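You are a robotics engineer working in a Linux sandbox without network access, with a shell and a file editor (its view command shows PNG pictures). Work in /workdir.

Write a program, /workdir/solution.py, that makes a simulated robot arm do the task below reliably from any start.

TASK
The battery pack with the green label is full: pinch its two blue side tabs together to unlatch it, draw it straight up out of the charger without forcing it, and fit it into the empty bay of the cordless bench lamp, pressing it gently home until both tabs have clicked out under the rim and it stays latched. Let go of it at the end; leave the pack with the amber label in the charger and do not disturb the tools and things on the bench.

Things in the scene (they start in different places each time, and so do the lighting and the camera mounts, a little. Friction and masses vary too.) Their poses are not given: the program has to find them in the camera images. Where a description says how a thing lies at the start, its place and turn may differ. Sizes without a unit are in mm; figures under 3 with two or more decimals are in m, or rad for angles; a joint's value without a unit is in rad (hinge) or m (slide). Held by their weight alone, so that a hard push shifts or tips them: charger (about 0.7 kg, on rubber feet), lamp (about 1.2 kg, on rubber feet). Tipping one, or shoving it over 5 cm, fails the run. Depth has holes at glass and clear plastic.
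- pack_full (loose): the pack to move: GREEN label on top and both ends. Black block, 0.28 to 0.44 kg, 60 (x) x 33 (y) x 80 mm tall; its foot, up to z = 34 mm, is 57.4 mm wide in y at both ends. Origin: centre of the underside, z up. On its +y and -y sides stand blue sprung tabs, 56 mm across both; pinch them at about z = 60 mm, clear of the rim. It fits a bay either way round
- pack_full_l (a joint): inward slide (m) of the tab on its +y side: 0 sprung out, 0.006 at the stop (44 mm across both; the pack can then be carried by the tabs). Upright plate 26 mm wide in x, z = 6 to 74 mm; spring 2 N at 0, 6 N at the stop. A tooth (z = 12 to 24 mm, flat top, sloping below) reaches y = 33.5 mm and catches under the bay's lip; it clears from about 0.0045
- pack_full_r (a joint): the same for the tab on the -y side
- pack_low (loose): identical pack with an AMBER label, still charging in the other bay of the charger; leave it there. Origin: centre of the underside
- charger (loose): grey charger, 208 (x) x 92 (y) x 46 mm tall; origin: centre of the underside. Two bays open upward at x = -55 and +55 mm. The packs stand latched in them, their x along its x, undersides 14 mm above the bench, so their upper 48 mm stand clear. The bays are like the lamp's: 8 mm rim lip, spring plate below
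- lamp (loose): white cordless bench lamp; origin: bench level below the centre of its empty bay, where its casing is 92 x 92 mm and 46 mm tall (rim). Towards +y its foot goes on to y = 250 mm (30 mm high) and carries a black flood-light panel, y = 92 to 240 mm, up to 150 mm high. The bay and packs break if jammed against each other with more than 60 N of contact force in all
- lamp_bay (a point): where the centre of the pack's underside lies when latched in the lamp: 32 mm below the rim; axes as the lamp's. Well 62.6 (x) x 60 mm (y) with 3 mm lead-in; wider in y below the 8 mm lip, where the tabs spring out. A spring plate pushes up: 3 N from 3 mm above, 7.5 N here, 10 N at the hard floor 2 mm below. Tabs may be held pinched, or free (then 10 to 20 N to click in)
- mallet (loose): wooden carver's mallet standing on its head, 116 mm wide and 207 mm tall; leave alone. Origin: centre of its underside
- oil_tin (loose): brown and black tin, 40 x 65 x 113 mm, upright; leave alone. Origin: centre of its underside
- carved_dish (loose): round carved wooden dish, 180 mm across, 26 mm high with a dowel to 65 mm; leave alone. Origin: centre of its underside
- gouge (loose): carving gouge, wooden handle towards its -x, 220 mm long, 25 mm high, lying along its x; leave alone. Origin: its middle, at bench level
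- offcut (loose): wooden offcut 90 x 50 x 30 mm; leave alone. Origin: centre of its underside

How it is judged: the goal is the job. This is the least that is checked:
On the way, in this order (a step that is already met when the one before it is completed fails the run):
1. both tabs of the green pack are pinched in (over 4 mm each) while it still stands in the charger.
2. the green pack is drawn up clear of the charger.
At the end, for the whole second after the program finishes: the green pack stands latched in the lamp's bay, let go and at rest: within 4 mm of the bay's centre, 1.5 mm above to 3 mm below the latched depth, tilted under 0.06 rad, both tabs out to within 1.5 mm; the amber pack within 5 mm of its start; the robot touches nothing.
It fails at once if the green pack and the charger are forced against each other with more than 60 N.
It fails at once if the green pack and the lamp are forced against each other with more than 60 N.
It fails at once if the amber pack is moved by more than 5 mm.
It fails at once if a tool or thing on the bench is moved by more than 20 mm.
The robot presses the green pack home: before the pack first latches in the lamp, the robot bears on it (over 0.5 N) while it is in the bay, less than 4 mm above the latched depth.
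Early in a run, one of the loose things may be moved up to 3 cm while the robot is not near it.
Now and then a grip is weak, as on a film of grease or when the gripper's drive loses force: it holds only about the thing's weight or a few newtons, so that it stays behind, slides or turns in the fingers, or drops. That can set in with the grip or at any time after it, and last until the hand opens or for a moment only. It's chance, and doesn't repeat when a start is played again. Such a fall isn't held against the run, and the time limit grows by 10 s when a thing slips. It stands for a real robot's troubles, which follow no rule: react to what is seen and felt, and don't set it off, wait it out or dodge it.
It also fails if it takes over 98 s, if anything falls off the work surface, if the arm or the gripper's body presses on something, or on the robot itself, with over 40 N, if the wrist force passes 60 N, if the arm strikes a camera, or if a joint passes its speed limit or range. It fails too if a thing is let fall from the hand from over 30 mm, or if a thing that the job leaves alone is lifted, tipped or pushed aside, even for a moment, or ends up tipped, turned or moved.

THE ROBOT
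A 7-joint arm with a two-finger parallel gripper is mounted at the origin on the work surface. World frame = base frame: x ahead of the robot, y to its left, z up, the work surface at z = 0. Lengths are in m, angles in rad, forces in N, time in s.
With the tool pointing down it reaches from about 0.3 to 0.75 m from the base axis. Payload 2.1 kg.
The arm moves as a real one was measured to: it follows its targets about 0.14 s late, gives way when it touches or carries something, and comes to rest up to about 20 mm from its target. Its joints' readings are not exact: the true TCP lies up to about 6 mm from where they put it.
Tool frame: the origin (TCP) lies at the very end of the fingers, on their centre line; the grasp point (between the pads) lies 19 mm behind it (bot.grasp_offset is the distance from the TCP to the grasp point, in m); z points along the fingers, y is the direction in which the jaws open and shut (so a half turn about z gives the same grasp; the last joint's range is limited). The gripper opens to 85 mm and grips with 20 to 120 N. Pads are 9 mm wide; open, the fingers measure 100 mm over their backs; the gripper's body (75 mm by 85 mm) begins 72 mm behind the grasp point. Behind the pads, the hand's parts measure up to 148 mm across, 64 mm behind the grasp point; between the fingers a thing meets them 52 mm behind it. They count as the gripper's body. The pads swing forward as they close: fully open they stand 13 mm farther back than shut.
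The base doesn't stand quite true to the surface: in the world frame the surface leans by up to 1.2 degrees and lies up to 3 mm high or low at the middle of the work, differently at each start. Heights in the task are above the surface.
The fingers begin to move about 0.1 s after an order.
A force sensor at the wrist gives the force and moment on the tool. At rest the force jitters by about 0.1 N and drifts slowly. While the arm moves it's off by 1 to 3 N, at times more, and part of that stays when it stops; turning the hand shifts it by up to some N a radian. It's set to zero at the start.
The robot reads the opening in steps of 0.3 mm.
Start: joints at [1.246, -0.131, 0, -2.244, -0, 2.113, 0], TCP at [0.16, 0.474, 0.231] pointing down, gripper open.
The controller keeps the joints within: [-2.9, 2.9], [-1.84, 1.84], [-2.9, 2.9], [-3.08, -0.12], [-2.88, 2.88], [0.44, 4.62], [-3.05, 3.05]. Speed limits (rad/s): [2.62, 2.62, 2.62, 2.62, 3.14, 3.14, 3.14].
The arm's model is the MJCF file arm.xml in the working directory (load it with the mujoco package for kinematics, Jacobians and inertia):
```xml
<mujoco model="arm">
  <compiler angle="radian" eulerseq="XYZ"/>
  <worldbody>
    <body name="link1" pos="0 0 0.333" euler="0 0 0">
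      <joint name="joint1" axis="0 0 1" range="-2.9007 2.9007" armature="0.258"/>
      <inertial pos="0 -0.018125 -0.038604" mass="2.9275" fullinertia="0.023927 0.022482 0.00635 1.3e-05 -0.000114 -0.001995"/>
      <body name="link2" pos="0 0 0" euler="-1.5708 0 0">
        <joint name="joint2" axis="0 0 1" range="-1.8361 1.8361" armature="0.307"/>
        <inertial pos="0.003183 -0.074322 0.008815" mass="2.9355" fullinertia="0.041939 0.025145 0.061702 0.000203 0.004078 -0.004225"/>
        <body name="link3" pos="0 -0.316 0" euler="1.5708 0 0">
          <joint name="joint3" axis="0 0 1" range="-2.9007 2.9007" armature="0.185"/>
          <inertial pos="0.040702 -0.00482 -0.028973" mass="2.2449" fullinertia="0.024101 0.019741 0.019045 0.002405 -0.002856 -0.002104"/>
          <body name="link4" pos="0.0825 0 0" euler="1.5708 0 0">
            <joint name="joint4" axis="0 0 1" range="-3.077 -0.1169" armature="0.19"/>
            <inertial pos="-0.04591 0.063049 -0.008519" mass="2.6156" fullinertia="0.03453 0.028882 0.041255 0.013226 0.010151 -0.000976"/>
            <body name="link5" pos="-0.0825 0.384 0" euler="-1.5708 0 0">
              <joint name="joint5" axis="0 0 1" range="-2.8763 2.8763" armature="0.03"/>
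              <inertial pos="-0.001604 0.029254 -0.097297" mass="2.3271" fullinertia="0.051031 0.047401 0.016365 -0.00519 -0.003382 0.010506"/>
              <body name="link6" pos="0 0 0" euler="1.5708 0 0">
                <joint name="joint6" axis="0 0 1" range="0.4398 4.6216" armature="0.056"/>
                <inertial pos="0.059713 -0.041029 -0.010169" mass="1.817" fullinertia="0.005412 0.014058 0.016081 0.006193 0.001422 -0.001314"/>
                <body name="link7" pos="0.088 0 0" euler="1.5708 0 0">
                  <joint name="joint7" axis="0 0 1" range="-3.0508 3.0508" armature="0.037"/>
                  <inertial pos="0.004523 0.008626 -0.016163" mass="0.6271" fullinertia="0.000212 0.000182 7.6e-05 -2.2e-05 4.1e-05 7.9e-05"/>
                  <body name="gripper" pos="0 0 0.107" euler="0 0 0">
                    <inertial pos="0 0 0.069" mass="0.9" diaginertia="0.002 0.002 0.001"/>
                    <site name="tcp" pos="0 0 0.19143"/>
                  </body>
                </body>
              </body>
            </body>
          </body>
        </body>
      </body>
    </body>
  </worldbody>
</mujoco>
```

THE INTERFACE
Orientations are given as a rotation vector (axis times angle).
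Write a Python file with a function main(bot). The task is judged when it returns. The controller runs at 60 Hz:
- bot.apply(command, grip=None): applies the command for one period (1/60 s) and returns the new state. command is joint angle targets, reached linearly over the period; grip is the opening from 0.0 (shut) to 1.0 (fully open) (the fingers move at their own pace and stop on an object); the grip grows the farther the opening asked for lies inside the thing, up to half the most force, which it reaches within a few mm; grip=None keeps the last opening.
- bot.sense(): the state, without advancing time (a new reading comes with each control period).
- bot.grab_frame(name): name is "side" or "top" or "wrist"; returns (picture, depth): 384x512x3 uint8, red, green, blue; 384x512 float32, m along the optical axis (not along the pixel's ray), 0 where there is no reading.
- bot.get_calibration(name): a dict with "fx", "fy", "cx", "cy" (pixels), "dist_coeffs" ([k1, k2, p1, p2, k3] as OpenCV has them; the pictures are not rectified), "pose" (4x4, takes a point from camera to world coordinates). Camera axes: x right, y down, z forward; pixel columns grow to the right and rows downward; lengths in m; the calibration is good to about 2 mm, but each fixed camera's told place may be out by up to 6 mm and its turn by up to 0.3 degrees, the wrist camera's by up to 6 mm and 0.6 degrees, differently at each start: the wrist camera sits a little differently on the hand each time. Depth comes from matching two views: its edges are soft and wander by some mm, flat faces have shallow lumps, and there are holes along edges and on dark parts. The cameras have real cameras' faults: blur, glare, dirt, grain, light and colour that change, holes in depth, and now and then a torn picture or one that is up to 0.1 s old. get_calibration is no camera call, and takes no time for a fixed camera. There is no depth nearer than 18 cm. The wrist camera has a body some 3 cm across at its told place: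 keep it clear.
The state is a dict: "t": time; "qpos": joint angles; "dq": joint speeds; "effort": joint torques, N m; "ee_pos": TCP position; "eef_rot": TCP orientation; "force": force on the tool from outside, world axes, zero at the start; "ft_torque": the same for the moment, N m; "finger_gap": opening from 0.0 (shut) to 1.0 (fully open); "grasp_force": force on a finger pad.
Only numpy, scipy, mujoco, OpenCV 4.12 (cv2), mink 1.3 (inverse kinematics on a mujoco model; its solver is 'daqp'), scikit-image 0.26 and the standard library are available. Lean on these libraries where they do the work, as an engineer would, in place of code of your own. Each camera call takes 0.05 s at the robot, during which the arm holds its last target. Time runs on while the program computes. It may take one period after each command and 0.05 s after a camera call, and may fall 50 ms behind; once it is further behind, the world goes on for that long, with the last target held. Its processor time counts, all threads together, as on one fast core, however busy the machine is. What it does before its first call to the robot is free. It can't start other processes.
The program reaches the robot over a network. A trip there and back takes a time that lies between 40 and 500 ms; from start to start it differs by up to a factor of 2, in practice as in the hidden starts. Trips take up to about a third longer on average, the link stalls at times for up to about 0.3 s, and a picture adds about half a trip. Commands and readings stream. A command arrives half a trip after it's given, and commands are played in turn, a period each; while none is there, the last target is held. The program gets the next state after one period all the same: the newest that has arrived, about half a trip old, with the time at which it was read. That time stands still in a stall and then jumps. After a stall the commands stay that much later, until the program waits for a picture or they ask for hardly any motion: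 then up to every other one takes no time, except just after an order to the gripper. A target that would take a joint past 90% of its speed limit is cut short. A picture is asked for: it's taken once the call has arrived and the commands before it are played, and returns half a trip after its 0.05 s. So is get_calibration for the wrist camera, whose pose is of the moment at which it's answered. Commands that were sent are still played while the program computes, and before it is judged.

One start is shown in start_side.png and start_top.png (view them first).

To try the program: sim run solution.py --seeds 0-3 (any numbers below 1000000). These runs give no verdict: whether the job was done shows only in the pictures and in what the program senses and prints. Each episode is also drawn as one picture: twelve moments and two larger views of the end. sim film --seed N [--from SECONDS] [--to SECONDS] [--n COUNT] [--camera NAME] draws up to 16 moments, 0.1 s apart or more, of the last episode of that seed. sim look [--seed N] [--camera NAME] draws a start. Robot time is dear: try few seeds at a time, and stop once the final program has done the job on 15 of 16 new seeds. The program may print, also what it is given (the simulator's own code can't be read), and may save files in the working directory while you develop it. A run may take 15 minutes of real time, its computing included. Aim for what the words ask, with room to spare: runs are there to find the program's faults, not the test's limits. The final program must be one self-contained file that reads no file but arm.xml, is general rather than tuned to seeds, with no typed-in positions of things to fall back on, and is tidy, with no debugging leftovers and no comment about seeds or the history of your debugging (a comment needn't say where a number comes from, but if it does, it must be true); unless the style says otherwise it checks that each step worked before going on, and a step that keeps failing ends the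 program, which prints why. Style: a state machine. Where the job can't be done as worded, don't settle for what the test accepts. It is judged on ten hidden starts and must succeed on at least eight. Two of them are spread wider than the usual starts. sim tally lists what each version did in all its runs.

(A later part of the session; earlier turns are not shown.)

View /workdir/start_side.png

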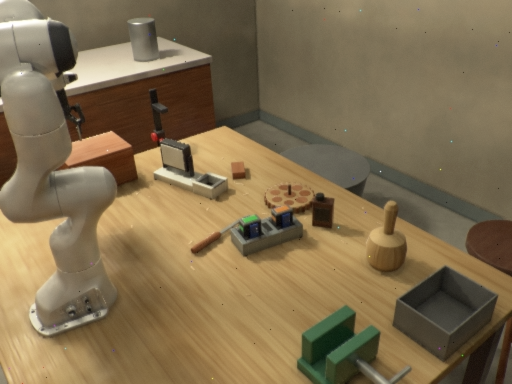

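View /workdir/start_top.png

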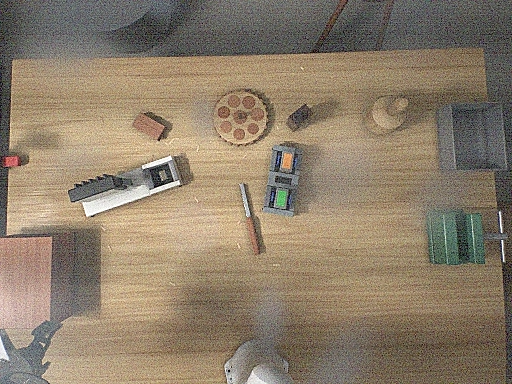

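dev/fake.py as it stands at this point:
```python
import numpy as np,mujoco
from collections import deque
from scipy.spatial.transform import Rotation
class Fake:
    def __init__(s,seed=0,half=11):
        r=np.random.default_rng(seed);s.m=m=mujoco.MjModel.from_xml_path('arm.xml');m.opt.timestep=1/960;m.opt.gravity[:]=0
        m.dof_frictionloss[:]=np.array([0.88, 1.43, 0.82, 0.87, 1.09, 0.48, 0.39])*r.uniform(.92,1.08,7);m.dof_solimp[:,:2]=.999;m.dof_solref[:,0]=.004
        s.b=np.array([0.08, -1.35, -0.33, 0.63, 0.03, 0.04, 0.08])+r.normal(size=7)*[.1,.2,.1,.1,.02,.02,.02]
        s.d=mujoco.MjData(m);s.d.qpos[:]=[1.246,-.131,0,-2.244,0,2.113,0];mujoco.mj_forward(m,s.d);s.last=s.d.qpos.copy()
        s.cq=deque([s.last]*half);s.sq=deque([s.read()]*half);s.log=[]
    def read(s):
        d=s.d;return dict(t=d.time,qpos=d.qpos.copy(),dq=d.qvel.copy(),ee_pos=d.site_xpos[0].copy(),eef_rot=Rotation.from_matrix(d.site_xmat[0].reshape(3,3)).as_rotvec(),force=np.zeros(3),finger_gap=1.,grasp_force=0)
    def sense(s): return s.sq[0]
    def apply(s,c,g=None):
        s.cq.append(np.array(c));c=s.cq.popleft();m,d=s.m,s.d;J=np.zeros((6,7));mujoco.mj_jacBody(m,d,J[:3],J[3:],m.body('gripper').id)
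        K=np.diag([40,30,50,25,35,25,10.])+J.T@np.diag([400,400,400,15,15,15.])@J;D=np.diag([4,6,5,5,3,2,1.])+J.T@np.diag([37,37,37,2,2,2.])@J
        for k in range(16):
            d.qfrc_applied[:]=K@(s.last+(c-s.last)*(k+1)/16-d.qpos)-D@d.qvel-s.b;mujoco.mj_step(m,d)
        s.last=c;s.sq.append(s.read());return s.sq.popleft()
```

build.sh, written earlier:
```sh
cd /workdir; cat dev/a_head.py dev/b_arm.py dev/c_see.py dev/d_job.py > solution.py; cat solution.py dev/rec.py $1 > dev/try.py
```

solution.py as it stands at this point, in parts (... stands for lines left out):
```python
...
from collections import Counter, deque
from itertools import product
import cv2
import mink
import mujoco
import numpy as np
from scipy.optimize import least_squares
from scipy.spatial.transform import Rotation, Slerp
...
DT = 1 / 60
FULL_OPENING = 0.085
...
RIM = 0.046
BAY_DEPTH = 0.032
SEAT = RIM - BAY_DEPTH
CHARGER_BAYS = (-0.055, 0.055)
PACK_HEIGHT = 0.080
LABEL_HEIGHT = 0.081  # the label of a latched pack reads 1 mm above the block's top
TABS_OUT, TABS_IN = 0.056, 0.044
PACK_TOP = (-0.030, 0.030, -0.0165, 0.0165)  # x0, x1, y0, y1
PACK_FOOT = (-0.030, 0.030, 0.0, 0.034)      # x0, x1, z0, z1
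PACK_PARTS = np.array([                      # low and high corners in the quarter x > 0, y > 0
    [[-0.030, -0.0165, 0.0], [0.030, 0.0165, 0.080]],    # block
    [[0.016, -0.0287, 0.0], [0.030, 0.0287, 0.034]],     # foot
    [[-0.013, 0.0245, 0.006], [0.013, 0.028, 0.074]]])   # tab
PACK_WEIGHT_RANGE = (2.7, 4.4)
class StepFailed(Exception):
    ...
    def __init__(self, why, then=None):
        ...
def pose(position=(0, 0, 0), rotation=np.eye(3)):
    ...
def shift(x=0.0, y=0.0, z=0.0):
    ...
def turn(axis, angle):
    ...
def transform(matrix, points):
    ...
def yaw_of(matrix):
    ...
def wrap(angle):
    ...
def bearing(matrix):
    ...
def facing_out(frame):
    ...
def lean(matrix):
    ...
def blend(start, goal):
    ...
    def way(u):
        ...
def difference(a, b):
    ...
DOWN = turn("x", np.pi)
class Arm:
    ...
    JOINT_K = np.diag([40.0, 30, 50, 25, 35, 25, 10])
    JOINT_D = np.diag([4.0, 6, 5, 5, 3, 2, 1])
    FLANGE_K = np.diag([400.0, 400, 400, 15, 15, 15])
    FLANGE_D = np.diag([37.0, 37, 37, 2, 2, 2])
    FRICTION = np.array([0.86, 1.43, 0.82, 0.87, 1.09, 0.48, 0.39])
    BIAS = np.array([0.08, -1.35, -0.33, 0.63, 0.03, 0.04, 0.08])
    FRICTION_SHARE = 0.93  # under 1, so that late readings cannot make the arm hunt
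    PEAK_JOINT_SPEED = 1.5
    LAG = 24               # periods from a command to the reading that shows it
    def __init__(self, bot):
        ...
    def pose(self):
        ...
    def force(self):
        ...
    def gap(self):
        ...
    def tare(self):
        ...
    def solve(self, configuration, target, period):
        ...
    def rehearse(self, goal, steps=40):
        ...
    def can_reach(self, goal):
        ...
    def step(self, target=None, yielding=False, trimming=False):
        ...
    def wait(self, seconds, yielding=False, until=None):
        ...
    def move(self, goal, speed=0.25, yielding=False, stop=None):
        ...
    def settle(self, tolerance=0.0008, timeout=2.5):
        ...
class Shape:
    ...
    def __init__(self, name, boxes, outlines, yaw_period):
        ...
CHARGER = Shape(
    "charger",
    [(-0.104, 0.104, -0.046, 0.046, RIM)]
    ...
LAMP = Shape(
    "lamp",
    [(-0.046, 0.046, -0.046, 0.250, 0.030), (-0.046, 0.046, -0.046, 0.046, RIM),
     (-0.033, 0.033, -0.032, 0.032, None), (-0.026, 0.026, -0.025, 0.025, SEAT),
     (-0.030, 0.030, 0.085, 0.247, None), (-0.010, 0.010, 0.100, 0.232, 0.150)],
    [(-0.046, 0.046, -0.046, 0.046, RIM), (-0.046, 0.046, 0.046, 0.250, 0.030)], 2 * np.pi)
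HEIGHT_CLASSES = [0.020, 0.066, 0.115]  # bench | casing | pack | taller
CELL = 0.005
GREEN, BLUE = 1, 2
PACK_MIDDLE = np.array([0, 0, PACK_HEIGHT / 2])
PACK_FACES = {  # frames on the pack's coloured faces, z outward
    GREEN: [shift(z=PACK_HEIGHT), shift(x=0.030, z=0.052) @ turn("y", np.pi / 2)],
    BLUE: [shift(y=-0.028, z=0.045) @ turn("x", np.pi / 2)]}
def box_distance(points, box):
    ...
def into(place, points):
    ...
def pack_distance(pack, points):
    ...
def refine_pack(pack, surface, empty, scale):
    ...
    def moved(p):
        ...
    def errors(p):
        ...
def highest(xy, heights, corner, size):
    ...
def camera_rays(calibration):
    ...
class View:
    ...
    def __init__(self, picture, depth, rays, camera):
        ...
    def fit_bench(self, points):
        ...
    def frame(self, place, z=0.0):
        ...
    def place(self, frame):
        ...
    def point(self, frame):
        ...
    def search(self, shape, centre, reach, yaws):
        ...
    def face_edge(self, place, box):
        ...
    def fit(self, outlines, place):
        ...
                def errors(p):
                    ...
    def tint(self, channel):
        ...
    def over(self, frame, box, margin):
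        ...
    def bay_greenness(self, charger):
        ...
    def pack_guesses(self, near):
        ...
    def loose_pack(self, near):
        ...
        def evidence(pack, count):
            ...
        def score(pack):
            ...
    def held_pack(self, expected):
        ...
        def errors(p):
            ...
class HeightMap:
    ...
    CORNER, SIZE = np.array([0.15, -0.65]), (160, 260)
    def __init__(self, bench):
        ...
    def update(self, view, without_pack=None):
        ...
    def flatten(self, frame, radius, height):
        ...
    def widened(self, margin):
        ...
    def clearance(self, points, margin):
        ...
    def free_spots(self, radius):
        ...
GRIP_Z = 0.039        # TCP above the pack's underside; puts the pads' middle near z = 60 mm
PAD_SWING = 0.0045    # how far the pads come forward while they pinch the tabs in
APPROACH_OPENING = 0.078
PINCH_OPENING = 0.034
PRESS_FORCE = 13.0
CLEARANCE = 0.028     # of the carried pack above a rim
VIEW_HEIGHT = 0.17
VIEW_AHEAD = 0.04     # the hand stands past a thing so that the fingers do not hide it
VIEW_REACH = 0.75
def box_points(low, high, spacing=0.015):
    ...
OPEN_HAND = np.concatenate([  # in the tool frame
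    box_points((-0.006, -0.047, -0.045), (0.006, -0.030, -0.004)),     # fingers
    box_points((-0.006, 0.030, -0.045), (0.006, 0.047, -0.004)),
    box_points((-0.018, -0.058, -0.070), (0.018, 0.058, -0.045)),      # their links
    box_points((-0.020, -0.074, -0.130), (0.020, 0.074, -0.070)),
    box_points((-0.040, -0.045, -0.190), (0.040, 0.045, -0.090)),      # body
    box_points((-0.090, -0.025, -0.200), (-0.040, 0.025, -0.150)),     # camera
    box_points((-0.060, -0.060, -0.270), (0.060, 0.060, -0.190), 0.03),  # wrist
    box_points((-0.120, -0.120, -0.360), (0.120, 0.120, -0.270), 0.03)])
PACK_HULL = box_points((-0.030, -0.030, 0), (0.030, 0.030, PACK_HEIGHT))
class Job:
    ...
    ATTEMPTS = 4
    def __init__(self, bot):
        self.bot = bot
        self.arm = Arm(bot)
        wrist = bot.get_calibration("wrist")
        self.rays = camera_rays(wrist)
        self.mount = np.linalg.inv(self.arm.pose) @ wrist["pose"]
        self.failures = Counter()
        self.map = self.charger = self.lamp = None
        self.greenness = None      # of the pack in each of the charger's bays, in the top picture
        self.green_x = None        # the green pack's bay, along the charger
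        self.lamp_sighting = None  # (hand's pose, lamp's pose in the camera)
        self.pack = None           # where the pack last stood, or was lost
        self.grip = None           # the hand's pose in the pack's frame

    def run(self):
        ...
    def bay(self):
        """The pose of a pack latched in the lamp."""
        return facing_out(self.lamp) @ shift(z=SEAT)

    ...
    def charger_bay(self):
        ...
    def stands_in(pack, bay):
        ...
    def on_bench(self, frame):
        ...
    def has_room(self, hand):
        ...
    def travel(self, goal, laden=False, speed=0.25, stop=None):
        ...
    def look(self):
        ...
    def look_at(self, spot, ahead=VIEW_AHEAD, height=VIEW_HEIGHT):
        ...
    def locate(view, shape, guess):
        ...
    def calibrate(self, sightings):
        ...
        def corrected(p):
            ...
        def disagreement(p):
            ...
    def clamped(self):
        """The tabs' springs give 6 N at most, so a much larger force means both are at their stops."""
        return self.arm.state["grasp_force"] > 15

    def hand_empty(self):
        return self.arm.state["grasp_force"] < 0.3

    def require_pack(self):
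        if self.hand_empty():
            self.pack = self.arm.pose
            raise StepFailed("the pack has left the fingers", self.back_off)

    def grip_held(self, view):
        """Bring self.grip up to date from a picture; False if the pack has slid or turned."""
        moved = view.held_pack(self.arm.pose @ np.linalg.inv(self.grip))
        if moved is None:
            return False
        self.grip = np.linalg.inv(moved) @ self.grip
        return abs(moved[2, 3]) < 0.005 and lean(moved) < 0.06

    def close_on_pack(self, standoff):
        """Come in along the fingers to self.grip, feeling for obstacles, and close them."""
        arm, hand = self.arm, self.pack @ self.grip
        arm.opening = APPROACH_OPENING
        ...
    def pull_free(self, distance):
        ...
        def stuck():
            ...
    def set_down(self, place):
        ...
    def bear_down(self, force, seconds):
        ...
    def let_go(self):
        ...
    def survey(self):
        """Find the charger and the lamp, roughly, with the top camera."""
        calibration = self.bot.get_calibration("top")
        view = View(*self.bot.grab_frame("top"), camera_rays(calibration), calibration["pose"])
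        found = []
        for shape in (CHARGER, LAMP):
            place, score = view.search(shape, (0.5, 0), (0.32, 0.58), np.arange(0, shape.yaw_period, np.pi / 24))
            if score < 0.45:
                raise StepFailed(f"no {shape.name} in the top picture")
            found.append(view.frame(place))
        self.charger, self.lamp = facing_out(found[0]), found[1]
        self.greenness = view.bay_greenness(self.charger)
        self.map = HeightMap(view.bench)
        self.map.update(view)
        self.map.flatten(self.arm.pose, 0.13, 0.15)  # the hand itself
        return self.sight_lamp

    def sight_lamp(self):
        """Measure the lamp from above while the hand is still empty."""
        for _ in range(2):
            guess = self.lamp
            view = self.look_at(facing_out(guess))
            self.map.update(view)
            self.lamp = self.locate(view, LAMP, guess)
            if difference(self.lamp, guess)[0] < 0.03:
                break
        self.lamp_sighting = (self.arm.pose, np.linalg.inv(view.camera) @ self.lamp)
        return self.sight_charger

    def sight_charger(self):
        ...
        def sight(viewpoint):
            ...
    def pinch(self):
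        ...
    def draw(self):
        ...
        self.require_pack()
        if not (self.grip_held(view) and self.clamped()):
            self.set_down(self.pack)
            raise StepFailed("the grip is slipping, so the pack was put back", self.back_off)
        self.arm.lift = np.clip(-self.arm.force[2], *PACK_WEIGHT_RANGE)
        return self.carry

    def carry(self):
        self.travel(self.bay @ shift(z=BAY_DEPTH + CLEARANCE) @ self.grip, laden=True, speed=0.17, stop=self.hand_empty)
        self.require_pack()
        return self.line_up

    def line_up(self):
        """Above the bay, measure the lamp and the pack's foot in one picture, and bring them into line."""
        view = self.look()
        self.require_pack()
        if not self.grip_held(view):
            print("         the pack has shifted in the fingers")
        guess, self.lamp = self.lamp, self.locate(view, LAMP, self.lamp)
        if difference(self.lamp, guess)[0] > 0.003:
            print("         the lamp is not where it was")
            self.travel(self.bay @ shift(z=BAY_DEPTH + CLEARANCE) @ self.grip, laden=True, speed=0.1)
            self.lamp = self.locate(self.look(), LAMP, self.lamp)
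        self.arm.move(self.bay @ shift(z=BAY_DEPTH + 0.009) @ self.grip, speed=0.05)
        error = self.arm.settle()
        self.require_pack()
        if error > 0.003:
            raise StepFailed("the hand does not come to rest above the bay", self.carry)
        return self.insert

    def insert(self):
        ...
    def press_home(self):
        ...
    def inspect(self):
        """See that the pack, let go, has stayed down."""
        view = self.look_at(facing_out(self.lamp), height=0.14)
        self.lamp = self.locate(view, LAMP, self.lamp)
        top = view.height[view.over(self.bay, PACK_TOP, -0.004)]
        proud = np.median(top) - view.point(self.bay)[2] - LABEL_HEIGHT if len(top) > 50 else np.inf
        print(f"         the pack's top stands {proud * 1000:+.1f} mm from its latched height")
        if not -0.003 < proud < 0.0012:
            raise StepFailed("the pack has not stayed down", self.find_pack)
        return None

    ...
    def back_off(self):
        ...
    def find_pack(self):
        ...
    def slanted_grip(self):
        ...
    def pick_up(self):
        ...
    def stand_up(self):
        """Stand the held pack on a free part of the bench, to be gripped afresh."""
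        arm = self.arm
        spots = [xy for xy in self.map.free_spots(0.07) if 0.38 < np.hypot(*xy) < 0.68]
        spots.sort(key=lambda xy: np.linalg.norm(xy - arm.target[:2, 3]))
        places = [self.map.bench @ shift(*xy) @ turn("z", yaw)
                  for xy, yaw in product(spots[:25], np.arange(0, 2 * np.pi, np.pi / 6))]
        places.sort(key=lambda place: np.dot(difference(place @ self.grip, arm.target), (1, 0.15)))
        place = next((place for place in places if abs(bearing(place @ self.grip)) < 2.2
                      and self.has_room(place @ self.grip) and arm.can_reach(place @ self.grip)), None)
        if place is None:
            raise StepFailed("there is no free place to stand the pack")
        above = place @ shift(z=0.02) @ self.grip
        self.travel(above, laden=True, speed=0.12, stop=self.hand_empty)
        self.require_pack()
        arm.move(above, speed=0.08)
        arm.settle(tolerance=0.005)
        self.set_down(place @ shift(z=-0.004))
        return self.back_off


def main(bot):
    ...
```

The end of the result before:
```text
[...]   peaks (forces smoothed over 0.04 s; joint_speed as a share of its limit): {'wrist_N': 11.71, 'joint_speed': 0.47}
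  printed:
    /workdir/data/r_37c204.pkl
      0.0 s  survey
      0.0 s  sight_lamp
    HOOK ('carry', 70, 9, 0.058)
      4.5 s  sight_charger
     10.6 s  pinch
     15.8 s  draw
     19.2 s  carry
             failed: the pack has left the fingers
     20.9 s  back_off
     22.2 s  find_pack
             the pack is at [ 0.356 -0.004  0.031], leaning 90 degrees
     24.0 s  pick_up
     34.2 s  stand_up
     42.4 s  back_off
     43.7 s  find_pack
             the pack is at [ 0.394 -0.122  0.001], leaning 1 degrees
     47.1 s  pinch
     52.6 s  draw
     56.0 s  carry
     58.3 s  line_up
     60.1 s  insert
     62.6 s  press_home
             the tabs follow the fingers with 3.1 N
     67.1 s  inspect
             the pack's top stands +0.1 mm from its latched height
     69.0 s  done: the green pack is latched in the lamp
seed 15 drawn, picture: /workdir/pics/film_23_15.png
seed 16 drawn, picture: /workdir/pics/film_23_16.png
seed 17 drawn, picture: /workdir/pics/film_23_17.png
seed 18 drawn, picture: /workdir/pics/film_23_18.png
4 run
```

```bash
cd /workdir; python - <<'E'
def rep(a,b):
    global s
    assert a in s,a
    s=s.replace(a,b)
def between(a,b,new):
    global s
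    i=s.index(a);j=s.index(b,i) if b else len(s);s=s[:i]+new+s[j:]
p='dev/d_job.py';s=open(p).read()
rep("return facing_out(self.lamp) @ shift(z=SEAT)","return self.lamp @ self.way_round @ shift(z=SEAT)")
rep("        self.lamp_sighting = None ","        self.way_round = None      # how the pack goes into the lamp: no turn or a half turn\n        self.lamp_sighting = None ")
rep("        self.greenness = view.bay_greenness(self.charger)\n","        self.way_round = np.linalg.inv(self.lamp) @ facing_out(self.lamp)\n        self.greenness = view.bay_greenness(self.charger)\n")
rep("self.look_at(facing_out(guess))","self.look_at(guess @ self.way_round)")
rep("self.look_at(facing_out(self.lamp), height=0.14)","self.look_at(self.lamp @ self.way_round, height=0.14)")
rep("score < 0.45","score < 0.4")
between("    def require_pack","    def grip_held",'''    def require_pack(self):
        here = self.arm.pose
        if self.hand_empty() and not self.arm.wait(0.4, until=lambda: not self.hand_empty()):
            self.pack = here
            raise StepFailed("the pack has left the fingers", self.back_off)

    def carry_to(self, goal, speed):
        """Travel with the pack, stopping if it is lost."""
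        while not self.travel(goal, laden=True, speed=speed, stop=self.hand_empty):
            self.require_pack()

''')
between("    def carry(self)","    def line_up",'''    def carry(self):
        """Bring the pack to just above the lamp's bay."""
        self.carry_to(self.bay @ shift(z=BAY_DEPTH + CLEARANCE) @ self.grip, speed=0.17)
        return self.line_up

''')
rep("self.travel(self.bay @ shift(z=BAY_DEPTH + CLEARANCE) @ self.grip, laden=True, speed=0.1)","self.carry_to(self.bay @ shift(z=BAY_DEPTH + CLEARANCE) @ self.grip, speed=0.1)")
rep('''        self.travel(above, laden=True, speed=0.12, stop=self.hand_empty)
        self.require_pack()
''','''        self.carry_to(above, speed=0.12)
''')
open(p,'w').write(s)
E
sh dev/build.sh
cat > dev/t9.py <<'E'
import sys,pickle,glob;sys.path.insert(0,'dev')
exec(open('solution.py').read());from fake import Fake
np.set_printoptions(precision=2,suppress=True,linewidth=200)
for f in sorted(glob.glob('data/r_*.pkl')):
    s=pickle.load(open(f,'rb'))['shots'][0];v=View(s['im'],s['dep'],camera_rays(s['cal']),s['cal']['pose']);o=[]
    for sh in (CHARGER,LAMP):
        Y=np.arange(0,sh.yaw_period,np.pi/24);p,sc=v.search(sh,(.5,0),(.32,.58),Y);ok=v.valid.copy();F=v.frame(p)
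        if sh is CHARGER: g=v.bay_greenness(F)
        flip=v.search(sh,v.place(F@shift(*sh.middle))[:2],(.03,.03),[p[2]+np.pi])[1]
        v.valid=ok&~v.over(F,sh.boxes[0],.02);_,s2=v.search(sh,(.5,0),(.32,.58),Y);v.valid=ok;o+=[np.r_[p[:2],np.degrees(wrap(p[2])),sc,s2,flip]]
    print(*o,g)
b=Fake();a=Arm(b);worst=0
for r,az,be in product((.33,.55,.75),(-.9,0,.9),(-1.7,0,1.7)):
    for z in (.17,.05):
        T=shift(r*np.cos(az),r*np.sin(az),z)@turn('z',az+be)@DOWN;a.move(T,.25 if z>.1 else .1)
    e=a.settle();worst=max(worst,e)
    if e>.0015: print(r,az,be,e,a.ik.q)
print('worst settle',worst)
E
python dev/t9.py
```

```text
[  0.49  -0.09 172.5    0.83   0.46   0.83] [0.44 0.22 7.5  0.69 0.53 0.36] [ 0.25 -0.14]
[ 0.49 -0.15  0.    0.82  0.45  0.82] [ 0.51  0.19 15.    0.72  0.53  0.38] [ 0.2  -0.14]
[  0.51  -0.12 165.     0.77   0.4    0.77] [ 0.5   0.27 -7.5   0.68  0.51  0.35] [ 0.18 -0.01]
[ 0.59 -0.24  0.    0.76  0.45  0.76] [ 0.56  0.13 15.    0.74  0.48  0.4 ] [-0.14  0.24]
[  0.45  -0.31 165.     0.76   0.42   0.76] [ 0.46  0.09 22.5   0.67  0.46  0.35] [-0.06  0.16]
[ 0.61 -0.31 15.    0.76  0.46  0.76] [0.52 0.1  0.   0.73 0.45 0.38] [ 0.22 -0.13]
[ 0.58 -0.06  7.5   0.8   0.45  0.8 ] [ 0.54  0.24 15.    0.71  0.5   0.36] [-0.15  0.21]
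[ 0.53 -0.21  7.5   0.77  0.48  0.77] [ 0.45  0.13 22.5   0.74  0.49  0.41] [-0.05  0.18]
[ 0.62 -0.15 15.    0.78  0.42  0.78] [0.6  0.17 0.   0.68 0.49 0.32] [ 0.2  -0.13]
[  0.54  -0.21 165.     0.77   0.42   0.77] [  0.54   0.15 -15.     0.66   0.5    0.31] [ 0.24 -0.13]
[  0.49  -0.18 165.     0.8    0.45   0.8 ] [ 0.44  0.2  22.5   0.7   0.51  0.37] [ 0.22 -0.14]
[ 0.43 -0.19  0.    0.82  0.45  0.82] [ 0.43  0.16 22.5   0.7   0.52  0.38] [-0.14  0.24]
[ 0.6  -0.22  0.    0.78  0.42  0.78] [ 0.6   0.18 15.    0.68  0.51  0.33] [ 0.22 -0.15]
[  0.48  -0.26 172.5    0.75   0.47   0.75] [ 0.41  0.15 15.    0.75  0.45  0.41] [ 0.21 -0.13]
[  0.63  -0.22 165.     0.74   0.46   0.74] [0.57 0.18 0.   0.69 0.49 0.35] [-0.14  0.24]
[  0.6   -0.2  172.5    0.78   0.41   0.78] [ 0.59  0.1  15.    0.72  0.52  0.36] [-0.14  0.22]
[  0.48  -0.25 172.5    0.76   0.44   0.76] [0.48 0.04 0.   0.73 0.46 0.4 ] [ 0.23 -0.13]
[  0.54  -0.12 172.5    0.79   0.41   0.79] [ 0.47  0.22 15.    0.67  0.5   0.32] [-0.09  0.19]
worst settle 0.0005661760260586307
```

```bash
cd /workdir; sed -n 1,470p solution.py; awk 'length>120{print FILENAME": "FNR": "length}' solution.py; wc -l solution.py
```

```text
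"""Move the green battery pack from the charger into the bench lamp.

The top camera finds the charger and the lamp, the wrist camera's depth picture
pins them down, and a state machine (class Job) does the work. The arm is soft
and its joints stick, so class Arm adds the torques that make it follow closely.
"""
from collections import Counter, deque
from itertools import product

import cv2
import mink
import mujoco
import numpy as np
from scipy.optimize import least_squares
from scipy.spatial.transform import Rotation, Slerp

cv2.setNumThreads(1)

DT = 1 / 60
FULL_OPENING = 0.085

# The things, in m.
RIM = 0.046
BAY_DEPTH = 0.032
SEAT = RIM - BAY_DEPTH
CHARGER_BAYS = (-0.055, 0.055)
PACK_HEIGHT = 0.080
LABEL_HEIGHT = 0.081  # the label of a latched pack reads 1 mm above the block's top
TABS_OUT, TABS_IN = 0.056, 0.044
PACK_TOP = (-0.030, 0.030, -0.0165, 0.0165)  # x0, x1, y0, y1
PACK_FOOT = (-0.030, 0.030, 0.0, 0.034)      # x0, x1, z0, z1
PACK_PARTS = np.array([                      # low and high corners in the quarter x > 0, y > 0
    [[-0.030, -0.0165, 0.0], [0.030, 0.0165, 0.080]],    # block
    [[0.016, -0.0287, 0.0], [0.030, 0.0287, 0.034]],     # foot
    [[-0.013, 0.0245, 0.006], [0.013, 0.028, 0.074]]])   # tab
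PACK_WEIGHT_RANGE = (2.7, 4.4)


class StepFailed(Exception):
    """A step did not work; `then` is the state that deals with it (None: the same again)."""

    def __init__(self, why, then=None):
        super().__init__(why)
        self.then = then


# ---------------------------------------------------------------- geometry

def pose(position=(0, 0, 0), rotation=np.eye(3)):
    matrix = np.eye(4)
    matrix[:3, :3], matrix[:3, 3] = rotation, position
    return matrix


def shift(x=0.0, y=0.0, z=0.0):
    return pose((x, y, z))


def turn(axis, angle):
    return pose(rotation=Rotation.from_euler(axis, angle).as_matrix())


def transform(matrix, points):
    return points @ matrix[:3, :3].T + matrix[:3, 3]


def yaw_of(matrix):
    return np.arctan2(matrix[1, 0], matrix[0, 0])


def wrap(angle):
    return (angle + np.pi) % (2 * np.pi) - np.pi


def bearing(matrix):
    """Angle between a frame's x axis and the direction away from the robot's base."""
    return wrap(yaw_of(matrix) - np.arctan2(matrix[1, 3], matrix[0, 3]))


def facing_out(frame):
    """The frame or its half turn, whichever keeps the last joint nearer mid-range."""
    return frame if abs(bearing(frame)) <= np.pi / 2 else frame @ turn("z", np.pi)


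def lean(matrix):
    """Angle of a frame's z axis from the vertical line."""
    return np.arccos(min(1, abs(matrix[2, 2])))


def blend(start, goal):
    """A function that gives the pose at a fraction of the straight way from start to goal.

    The hand turns the way round that keeps the last joint within its range.
    """
    yaws = np.array([np.arctan2(end[1, 3], end[0, 3]) + bearing(end) for end in (start, goal)])
    tilts = Slerp([0, 1], Rotation.from_matrix(
        [(turn("z", -yaw) @ end)[:3, :3] for yaw, end in zip(yaws, (start, goal))]))

    def way(u):
        rotation = Rotation.from_euler("z", yaws @ [1 - u, u]) * tilts(u)
        return pose((1 - u) * start[:3, 3] + u * goal[:3, 3], rotation.as_matrix())
    return way


def difference(a, b):
    """Distance and angle between two poses."""
    return (np.linalg.norm(a[:3, 3] - b[:3, 3]),
            Rotation.from_matrix(a[:3, :3].T @ b[:3, :3]).magnitude())


DOWN = turn("x", np.pi)


# ---------------------------------------------------------------- the arm

class Arm:
    """Cartesian moves on top of the robot's joint impedance controller.

    The robot makes the torque K (target - q) - D dq, so offsetting the target by
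    K^-1 tau adds a torque tau. That cancels lag, friction and load, and presses.
    """

    # Gains, friction and bias agree with logged torques and tracking errors of this arm.
    JOINT_K = np.diag([40.0, 30, 50, 25, 35, 25, 10])
    JOINT_D = np.diag([4.0, 6, 5, 5, 3, 2, 1])
    FLANGE_K = np.diag([400.0, 400, 400, 15, 15, 15])
    FLANGE_D = np.diag([37.0, 37, 37, 2, 2, 2])
    FRICTION = np.array([0.86, 1.43, 0.82, 0.87, 1.09, 0.48, 0.39])
    BIAS = np.array([0.08, -1.35, -0.33, 0.63, 0.03, 0.04, 0.08])
    FRICTION_SHARE = 0.93  # under 1, so that late readings cannot make the arm hunt
    PEAK_JOINT_SPEED = 1.5
    LAG = 24               # periods from a command to the reading that shows it

    def __init__(self, bot):
        self.bot = bot
        self.model = mujoco.MjModel.from_xml_path("arm.xml")
        self.ik = mink.Configuration(self.model)
        self.reach = mink.FrameTask("tcp", "site", 1.0, 1.0, lm_damping=1e-3)
        elbow_up = mink.PostureTask(self.model, [0, 0, 0.03, 0, 0, 0, 0])
        elbow_up.set_target(np.zeros(7))
        self.tasks = [self.reach, elbow_up]
        self.limits = [mink.ConfigurationLimit(self.model, min_distance_from_limits=0.08),
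                       mink.VelocityLimit(self.model, {f"joint{i}": 0.6 if i == 3 else 1.9 for i in range(1, 8)})]
        self.state = bot.sense()
        self.ik.update(self.state["qpos"])
        self.target = self.pose
        self.history = deque([self.ik.q] * self.LAG, self.LAG)
        self.forces = deque([self.state["force"]], 12)
        self.force_zero = np.zeros(3)
        self.speed = np.zeros(7)
        self.sliding = np.zeros(7)
        self.trim = np.zeros(7)
        self.opening = FULL_OPENING
        self.lift = 0.0  # upward force the hand is to exert

    @property
    def pose(self):
        return pose(self.state["ee_pos"], Rotation.from_rotvec(self.state["eef_rot"]).as_matrix())

    @property
    def force(self):
        return np.mean(self.forces, axis=0) - self.force_zero

    @property
    def gap(self):
        return self.state["finger_gap"] * FULL_OPENING

    def tare(self):
        self.force_zero = np.mean(self.forces, axis=0)

    def solve(self, configuration, target, period):
        """Advance a configuration towards a pose of the hand; returns the joint speeds."""
        self.reach.set_target(mink.SE3.from_matrix(target))
        speed = mink.solve_ik(configuration, self.tasks, period, "daqp", 1e-5, limits=self.limits)
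        configuration.integrate_inplace(speed, period)
        return speed

    def rehearse(self, goal, steps=40):
        """Try the straight move to goal on the model.

        Returns the worst position error and the greatest joint speed, were the move to take 1 s.
        """
        trial, way = mink.Configuration(self.model, self.ik.q), blend(self.target, goal)
        error = pace = 0.0
        for u in np.linspace(0, 1, steps + 1)[1:]:
            pace = max(pace, steps * np.abs(self.solve(trial, way(u), 1.0)).max())
            error = max(error, np.linalg.norm(trial.data.site("tcp").xpos - way(u)[:3, 3]))
        return error, pace

    def can_reach(self, goal):
        error, pace = self.rehearse(goal)
        return error < 0.003 and pace < 4.5

    def step(self, target=None, yielding=False, trimming=False):
        """One control period. A yielding arm does not fight what deflects it."""
        before = self.ik.q
        if target is not None:
            self.target = target
        speed = self.solve(self.ik, self.target, DT)
        q, data = self.ik.q, self.ik.data

        flange, tip = np.zeros((6, 7)), np.zeros((3, 7))
        mujoco.mj_jacBody(self.model, data, flange[:3], flange[3:], self.model.body("gripper").id)
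        mujoco.mj_jacSite(self.model, data, tip, None, self.model.site("tcp").id)
        stiffness = self.JOINT_K + flange.T @ self.FLANGE_K @ flange
        damping = self.JOINT_D + flange.T @ self.FLANGE_D @ flange
        inertial = np.zeros(7)
        mujoco.mj_crb(self.model, data)
        mujoco.mj_mulM(self.model, data, inertial, np.clip((speed - self.speed) / DT, -3, 3))
        self.speed = speed

        pull = stiffness @ (self.history[0] - self.state["qpos"])
        direction = speed / 0.004
        if not yielding:
            direction = direction + np.clip(pull / (0.08 * self.FRICTION), -2, 2)
        self.sliding += 0.35 * (np.clip(direction, -1, 1) - self.sliding)
        if trimming and np.abs(self.history[0] - q).max() < 0.003:
            self.trim = np.clip(self.trim + 1.0 * DT * pull, -0.7, 0.7)
        torque = (damping @ speed + inertial + self.BIAS + self.trim + tip[2] * self.lift
                  + self.FRICTION_SHARE * self.FRICTION * self.sliding)
        command = q + np.linalg.solve(stiffness, torque)
        self.history.append(before)
        self.state = self.bot.apply(command, self.opening / FULL_OPENING)
        self.forces.append(self.state["force"])

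    def wait(self, seconds, yielding=False, until=None):
        """Hold the target; True if until() ended the wait early."""
        for _ in range(round(seconds / DT)):
            self.step(yielding=yielding)
            if until is not None and until():
                return True
        return False

    def move(self, goal, speed=0.25, yielding=False, stop=None):
        """Go straight to goal at a mean speed; False if stop() ended the move early."""
        distance = difference(self.target, goal)[0]
        pace = min(self.rehearse(goal, steps=16)[1], 6.0)
        steps = int(max(distance / speed, 2 * pace / self.PEAK_JOINT_SPEED, 3 * np.sqrt(distance), 0.3) / DT)
        way = blend(self.target, goal)
        for u in np.linspace(0, 1, steps + 1)[1:]:
            self.step(way(u - np.sin(2 * np.pi * u) / (2 * np.pi)), yielding)
            if stop is not None and stop():
                return False
        return True

    def settle(self, tolerance=0.0008, timeout=2.5):
        """Wait until the hand rests on its target; returns the distance left."""
        calm = 0
        for tick in range(round(timeout / DT)):
            self.step(trimming=True)
            distance, angle = difference(self.pose, self.target)
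            at_rest = np.abs(self.state["dq"]).max() < 0.012
            calm = calm + 1 if at_rest and distance < tolerance and angle < 8 * tolerance else 0
            if calm >= 6 and tick >= self.LAG:
                break
        return distance


# ---------------------------------------------------------------- seeing

class Shape:
    """A thing seen from above. A box is (x0, x1, y0, y1, height) in the thing's frame."""

    def __init__(self, name, boxes, outlines, yaw_period):
        self.name = name
        self.boxes = boxes        # laid over each other; height None: anything
        self.outlines = outlines  # flat faces whose edges stand out in depth
        self.yaw_period = yaw_period
        self.middle = np.reshape(boxes[0][:4], (2, 2)).mean(axis=1)


CHARGER = Shape(
    "charger",
    [(-0.104, 0.104, -0.046, 0.046, RIM)]
    + [(x - 0.033, x + 0.033, -0.030, 0.030, None) for x in CHARGER_BAYS]
    + [(x - 0.028, x + 0.028, -0.016, 0.016, SEAT + PACK_HEIGHT) for x in CHARGER_BAYS],
    [(-0.104, 0.104, -0.046, 0.046, RIM)], np.pi)
LAMP = Shape(
    "lamp",
    [(-0.046, 0.046, -0.046, 0.250, 0.030), (-0.046, 0.046, -0.046, 0.046, RIM),
     (-0.033, 0.033, -0.032, 0.032, None), (-0.026, 0.026, -0.025, 0.025, SEAT),
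     (-0.030, 0.030, 0.085, 0.247, None), (-0.010, 0.010, 0.100, 0.232, 0.150)],
    [(-0.046, 0.046, -0.046, 0.046, RIM), (-0.046, 0.046, 0.046, 0.250, 0.030)], 2 * np.pi)

HEIGHT_CLASSES = [0.020, 0.066, 0.115]  # bench | casing | pack | taller
CELL = 0.005
GREEN, BLUE = 1, 2
PACK_MIDDLE = np.array([0, 0, PACK_HEIGHT / 2])
PACK_FACES = {  # frames on the pack's coloured faces, z outward
    GREEN: [shift(z=PACK_HEIGHT), shift(x=0.030, z=0.052) @ turn("y", np.pi / 2)],
    BLUE: [shift(y=-0.028, z=0.045) @ turn("x", np.pi / 2)]}


def box_distance(points, box):
    """Signed distance of points in the plane from a box's outline."""
    beyond = np.maximum([box[0], box[2]] - points, points - [box[1], box[3]])
    return np.linalg.norm(np.maximum(beyond, 0), axis=-1) + np.minimum(beyond.max(axis=-1), 0)


def into(place, points):
    """Points of the plane in the frame place = (x, y, yaw)."""
    c, s = np.cos(place[2]), np.sin(place[2])
    return (points - place[:2]) @ np.array([[c, -s], [s, c]])


def pack_distance(pack, points):
    """Signed distance of points from the surface of a pack at a pose."""
    local = (points - pack[:3, 3]) @ pack[:3, :3]
    local[:, :2] = np.abs(local[:, :2])
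    beyond = np.maximum(PACK_PARTS[:, :1] - local, local - PACK_PARTS[:, 1:])
    outside = np.maximum(beyond, 0)
    return (np.sqrt(np.einsum("bpi,bpi->bp", outside, outside)) + np.minimum(beyond.max(axis=2), 0)).min(axis=0)


def refine_pack(pack, surface, empty, scale):
    """Move a pack's pose so that it meets the surface points and keeps clear of the empty ones."""
    if len(surface) < 10:
        return pack
    middle = shift(z=PACK_HEIGHT / 2)
    points = np.r_[surface, empty]

    def moved(p):
        return pack @ middle @ pose(p[:3], cv2.Rodrigues(p[3:] * 30)[0]) @ shift(z=-PACK_HEIGHT / 2)

    def errors(p):
        distance = pack_distance(moved(p), points)
        return np.r_[distance[:len(surface)], np.minimum(distance[len(surface):], 0)]
    return moved(least_squares(errors, np.zeros(6), loss="arctan", f_scale=scale, x_scale=0.01, max_nfev=12).x)


def highest(xy, heights, corner, size):
    """A grid with the greatest height in each cell, and -1 where there is none."""
    cells = np.floor((xy - corner) / CELL).astype(int)
    inside = np.all((cells >= 0) & (cells < size), axis=1)
    grid = np.full(size, -1.0)
    np.maximum.at(grid, tuple(cells[inside].T), heights[inside])
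    return grid


def camera_rays(calibration):
    """For each pixel, the point in the camera's frame at depth 1."""
    c = calibration
    matrix = np.array([[c["fx"], 0, c["cx"]], [0, c["fy"], c["cy"]], [0, 0, 1]])
    pixels = np.dstack(np.meshgrid(np.arange(512.0), np.arange(384.0)))
    flat = cv2.undistortPoints(pixels.reshape(-1, 1, 2), matrix, np.asarray(c["dist_coeffs"]))
    return np.dstack([flat.reshape(384, 512, 2), np.ones((384, 512))])


class View:
    """A picture with its depth, in a frame (`bench`) that lies in the bench as seen in it."""

    def __init__(self, picture, depth, rays, camera):
        self.picture, self.camera = picture, camera
        self.valid = depth > 0
        world = transform(camera, rays * depth[..., None])
        self.bench = self.fit_bench(world[::4, ::4][self.valid[::4, ::4]])
        self.points = transform(np.linalg.inv(self.bench), world)
        self.xy, self.height = self.points[..., :2], self.points[..., 2]

    def fit_bench(self, points):
        near = np.linalg.norm(points[:, :2] - self.camera[:2, 3], axis=1) < 0.3 + 0.2 * self.camera[2, 3]
        points = points[near & (np.abs(points[:, 2]) < 0.03)]
        if len(points) < 300:
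            raise StepFailed("the bench is not in the depth picture")
        design = np.c_[points[:, :2], np.ones(len(points))]
        plane = np.array([0, 0, np.median(points[:, 2])])
        for share in (80, 80, 70, 70):
            error = np.abs(design @ plane - points[:, 2])
            keep = error <= np.percentile(error, share)
            plane = np.linalg.lstsq(design[keep], points[keep, 2], rcond=None)[0]
        return shift(z=plane[2]) @ turn("xy", [np.arctan(plane[1]), -np.arctan(plane[0])])

    def frame(self, place, z=0.0):
        return self.bench @ shift(place[0], place[1], z) @ turn("z", place[2])

    def place(self, frame):
        local = np.linalg.inv(self.bench) @ frame
        return np.array([local[0, 3], local[1, 3], yaw_of(local)])

    def point(self, frame):
        return (np.linalg.inv(self.bench) @ frame)[:3, 3]

    def search(self, shape, centre, reach, yaws):
        """Template match on the height map; returns the best place and its score (1 at most)."""
        half = round(0.175 / CELL)
        size = 2 * (np.round(np.asarray(reach) / CELL).astype(int) + half) + 1
        corner = np.asarray(centre) - size * CELL / 2
        heights = highest(self.xy[self.valid], self.height[self.valid], corner, size)
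        classes = np.arange(len(HEIGHT_CLASSES) + 1)
        seen = (np.digitize(heights, HEIGHT_CLASSES)[..., None] == classes) & (heights > -1)[..., None]
        seen = seen.astype(np.float32)

        axis = np.arange(-half, half + 1) * CELL
        grid = np.dstack(np.meshgrid(axis, axis, indexing="ij")) + shape.middle
        upright = np.zeros((len(axis), len(axis), len(classes)), np.float32)
        upright[box_distance(grid, shape.boxes[0]) < 0.02] = np.where(classes == 0, 1, -1)
        for box in shape.boxes:
            upright[box_distance(grid, box) < 0] = (
                0 if box[4] is None else np.where(classes == np.digitize(box[4], HEIGHT_CLASSES), 1, -1))
        best = (-np.inf, None)
        for yaw in yaws:
            spin = cv2.getRotationMatrix2D((half, half), np.degrees(yaw), 1)
            template = cv2.warpAffine(upright, spin, upright.shape[:2])
            _, score, _, (j, i) = cv2.minMaxLoc(cv2.matchTemplate(seen, template, cv2.TM_CCORR))
            if score > best[0]:
                xy = corner + (np.array([i, j]) + half + 0.5) * CELL - into(np.array([0, 0, -yaw]), shape.middle)
                best = (score, np.array([*xy, yaw]))
        return best[1], best[0] / np.count_nonzero(upright.any(axis=2))

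    def face_edge(self, place, box):
        """Edge points of the flat face near a box's top, and that face's height."""
        region = self.valid & (np.abs(self.height - box[4]) < 0.008)
        region[region] = box_distance(into(place, self.xy[region]), box) < 0.012
        if region.sum() < 60:
            return np.zeros((0, 2)), box[4]
        level = np.median(self.height[region])
        face = (region & (np.abs(self.height - level) < 0.003)).astype(np.uint8)
        kernel = np.ones((3, 3), np.uint8)
        solid = cv2.morphologyEx(face, cv2.MORPH_CLOSE, kernel)
        blind = cv2.morphologyEx((~self.valid).astype(np.uint8), cv2.MORPH_OPEN, np.ones((17, 17), np.uint8))
        edge = (face > 0) & (cv2.erode(solid, kernel) == 0) & (cv2.dilate(blind, np.ones((5, 5), np.uint8)) == 0)
        return self.xy[edge], level

    def fit(self, outlines, place):
        """Refine a place on depth edges: the place, the first face's height and the edge points that agree."""
        for gates in ((0.010, 0.005), (0.003, 0.002)):
            faces = [self.face_edge(place, box) for box in outlines]
            for gate in gates:
                edges = [edge[np.abs(box_distance(into(place, edge), box)) < gate]
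                         for (edge, _), box in zip(faces, outlines)]
                count = sum(map(len, edges))
                if count < 30:
                    return place, faces[0][1], 0

                def errors(p):
                    distances = [box_distance(into(p, edge), box) for edge, box in zip(edges, outlines)]
                    return np.concatenate(distances) + 0.0005  # edge pixels lie just inside the outline
                place = least_squares(errors, place, loss="cauchy", f_scale=gate / 3,
                                      x_scale=[1, 1, 10], xtol=1e-5, ftol=1e-5).x
        return place, faces[0][1], count

    def tint(self, channel):
        """Per pixel, from -1 to 1: how far one colour channel outweighs the other two."""
        smooth = cv2.GaussianBlur(self.picture.astype(np.float32), (0, 0), 0.8)
        own, rest = smooth[..., channel], np.delete(smooth, channel, axis=2).max(axis=2)
        return (own - rest) / (own + rest + 12)

    def over(self, frame, box, margin):
        """Marks the pixels that show something over a box on the bench, widened by margin."""
        return self.valid & (box_distance(into(self.place(frame), self.xy), box) < margin)

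    def bay_greenness(self, charger):
        """How green the top of the pack in each of the charger's bays is."""
        green, high = self.tint(GREEN), self.height > SEAT + PACK_HEIGHT - 0.015
        tops = [high & self.over(charger @ shift(x), PACK_TOP, -0.005) for x in CHARGER_BAYS]
        return np.array([green[top].sum() / max(top.sum(), 1) for top in tops])

    def pack_guesses(self, near):
        """Poses that would put a label or a tab on one of the larger green or blue patches."""
        for channel, faces in PACK_FACES.items():
            _, labels, stats, _ = cv2.connectedComponentsWithStats((near & (self.tint(channel) > 0.12)).astype(np.uint8))
            areas = stats[1:, cv2.CC_STAT_AREA]
            for index in np.argsort(-areas)[:min(2, np.count_nonzero(areas > 50))]:
                patch = self.points[labels == index + 1]
                middle = np.median(patch, axis=0)
                along, _, normal = np.linalg.svd(patch - patch.mean(axis=0), full_matrices=False)[2]
                normal *= np.sign(normal @ (self.point(self.camera) - middle))
                frame = pose(middle, np.column_stack([along, np.cross(normal, along), normal]))
                for face, quarter in product(faces, range(4)):
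                    yield frame @ turn("z", quarter * np.pi / 2) @ np.linalg.inv(face)
solution.py: 461: 121
solution.py: 490: 125
solution.py: 973: 124
solution.py: 974: 122
1013 solution.py
```

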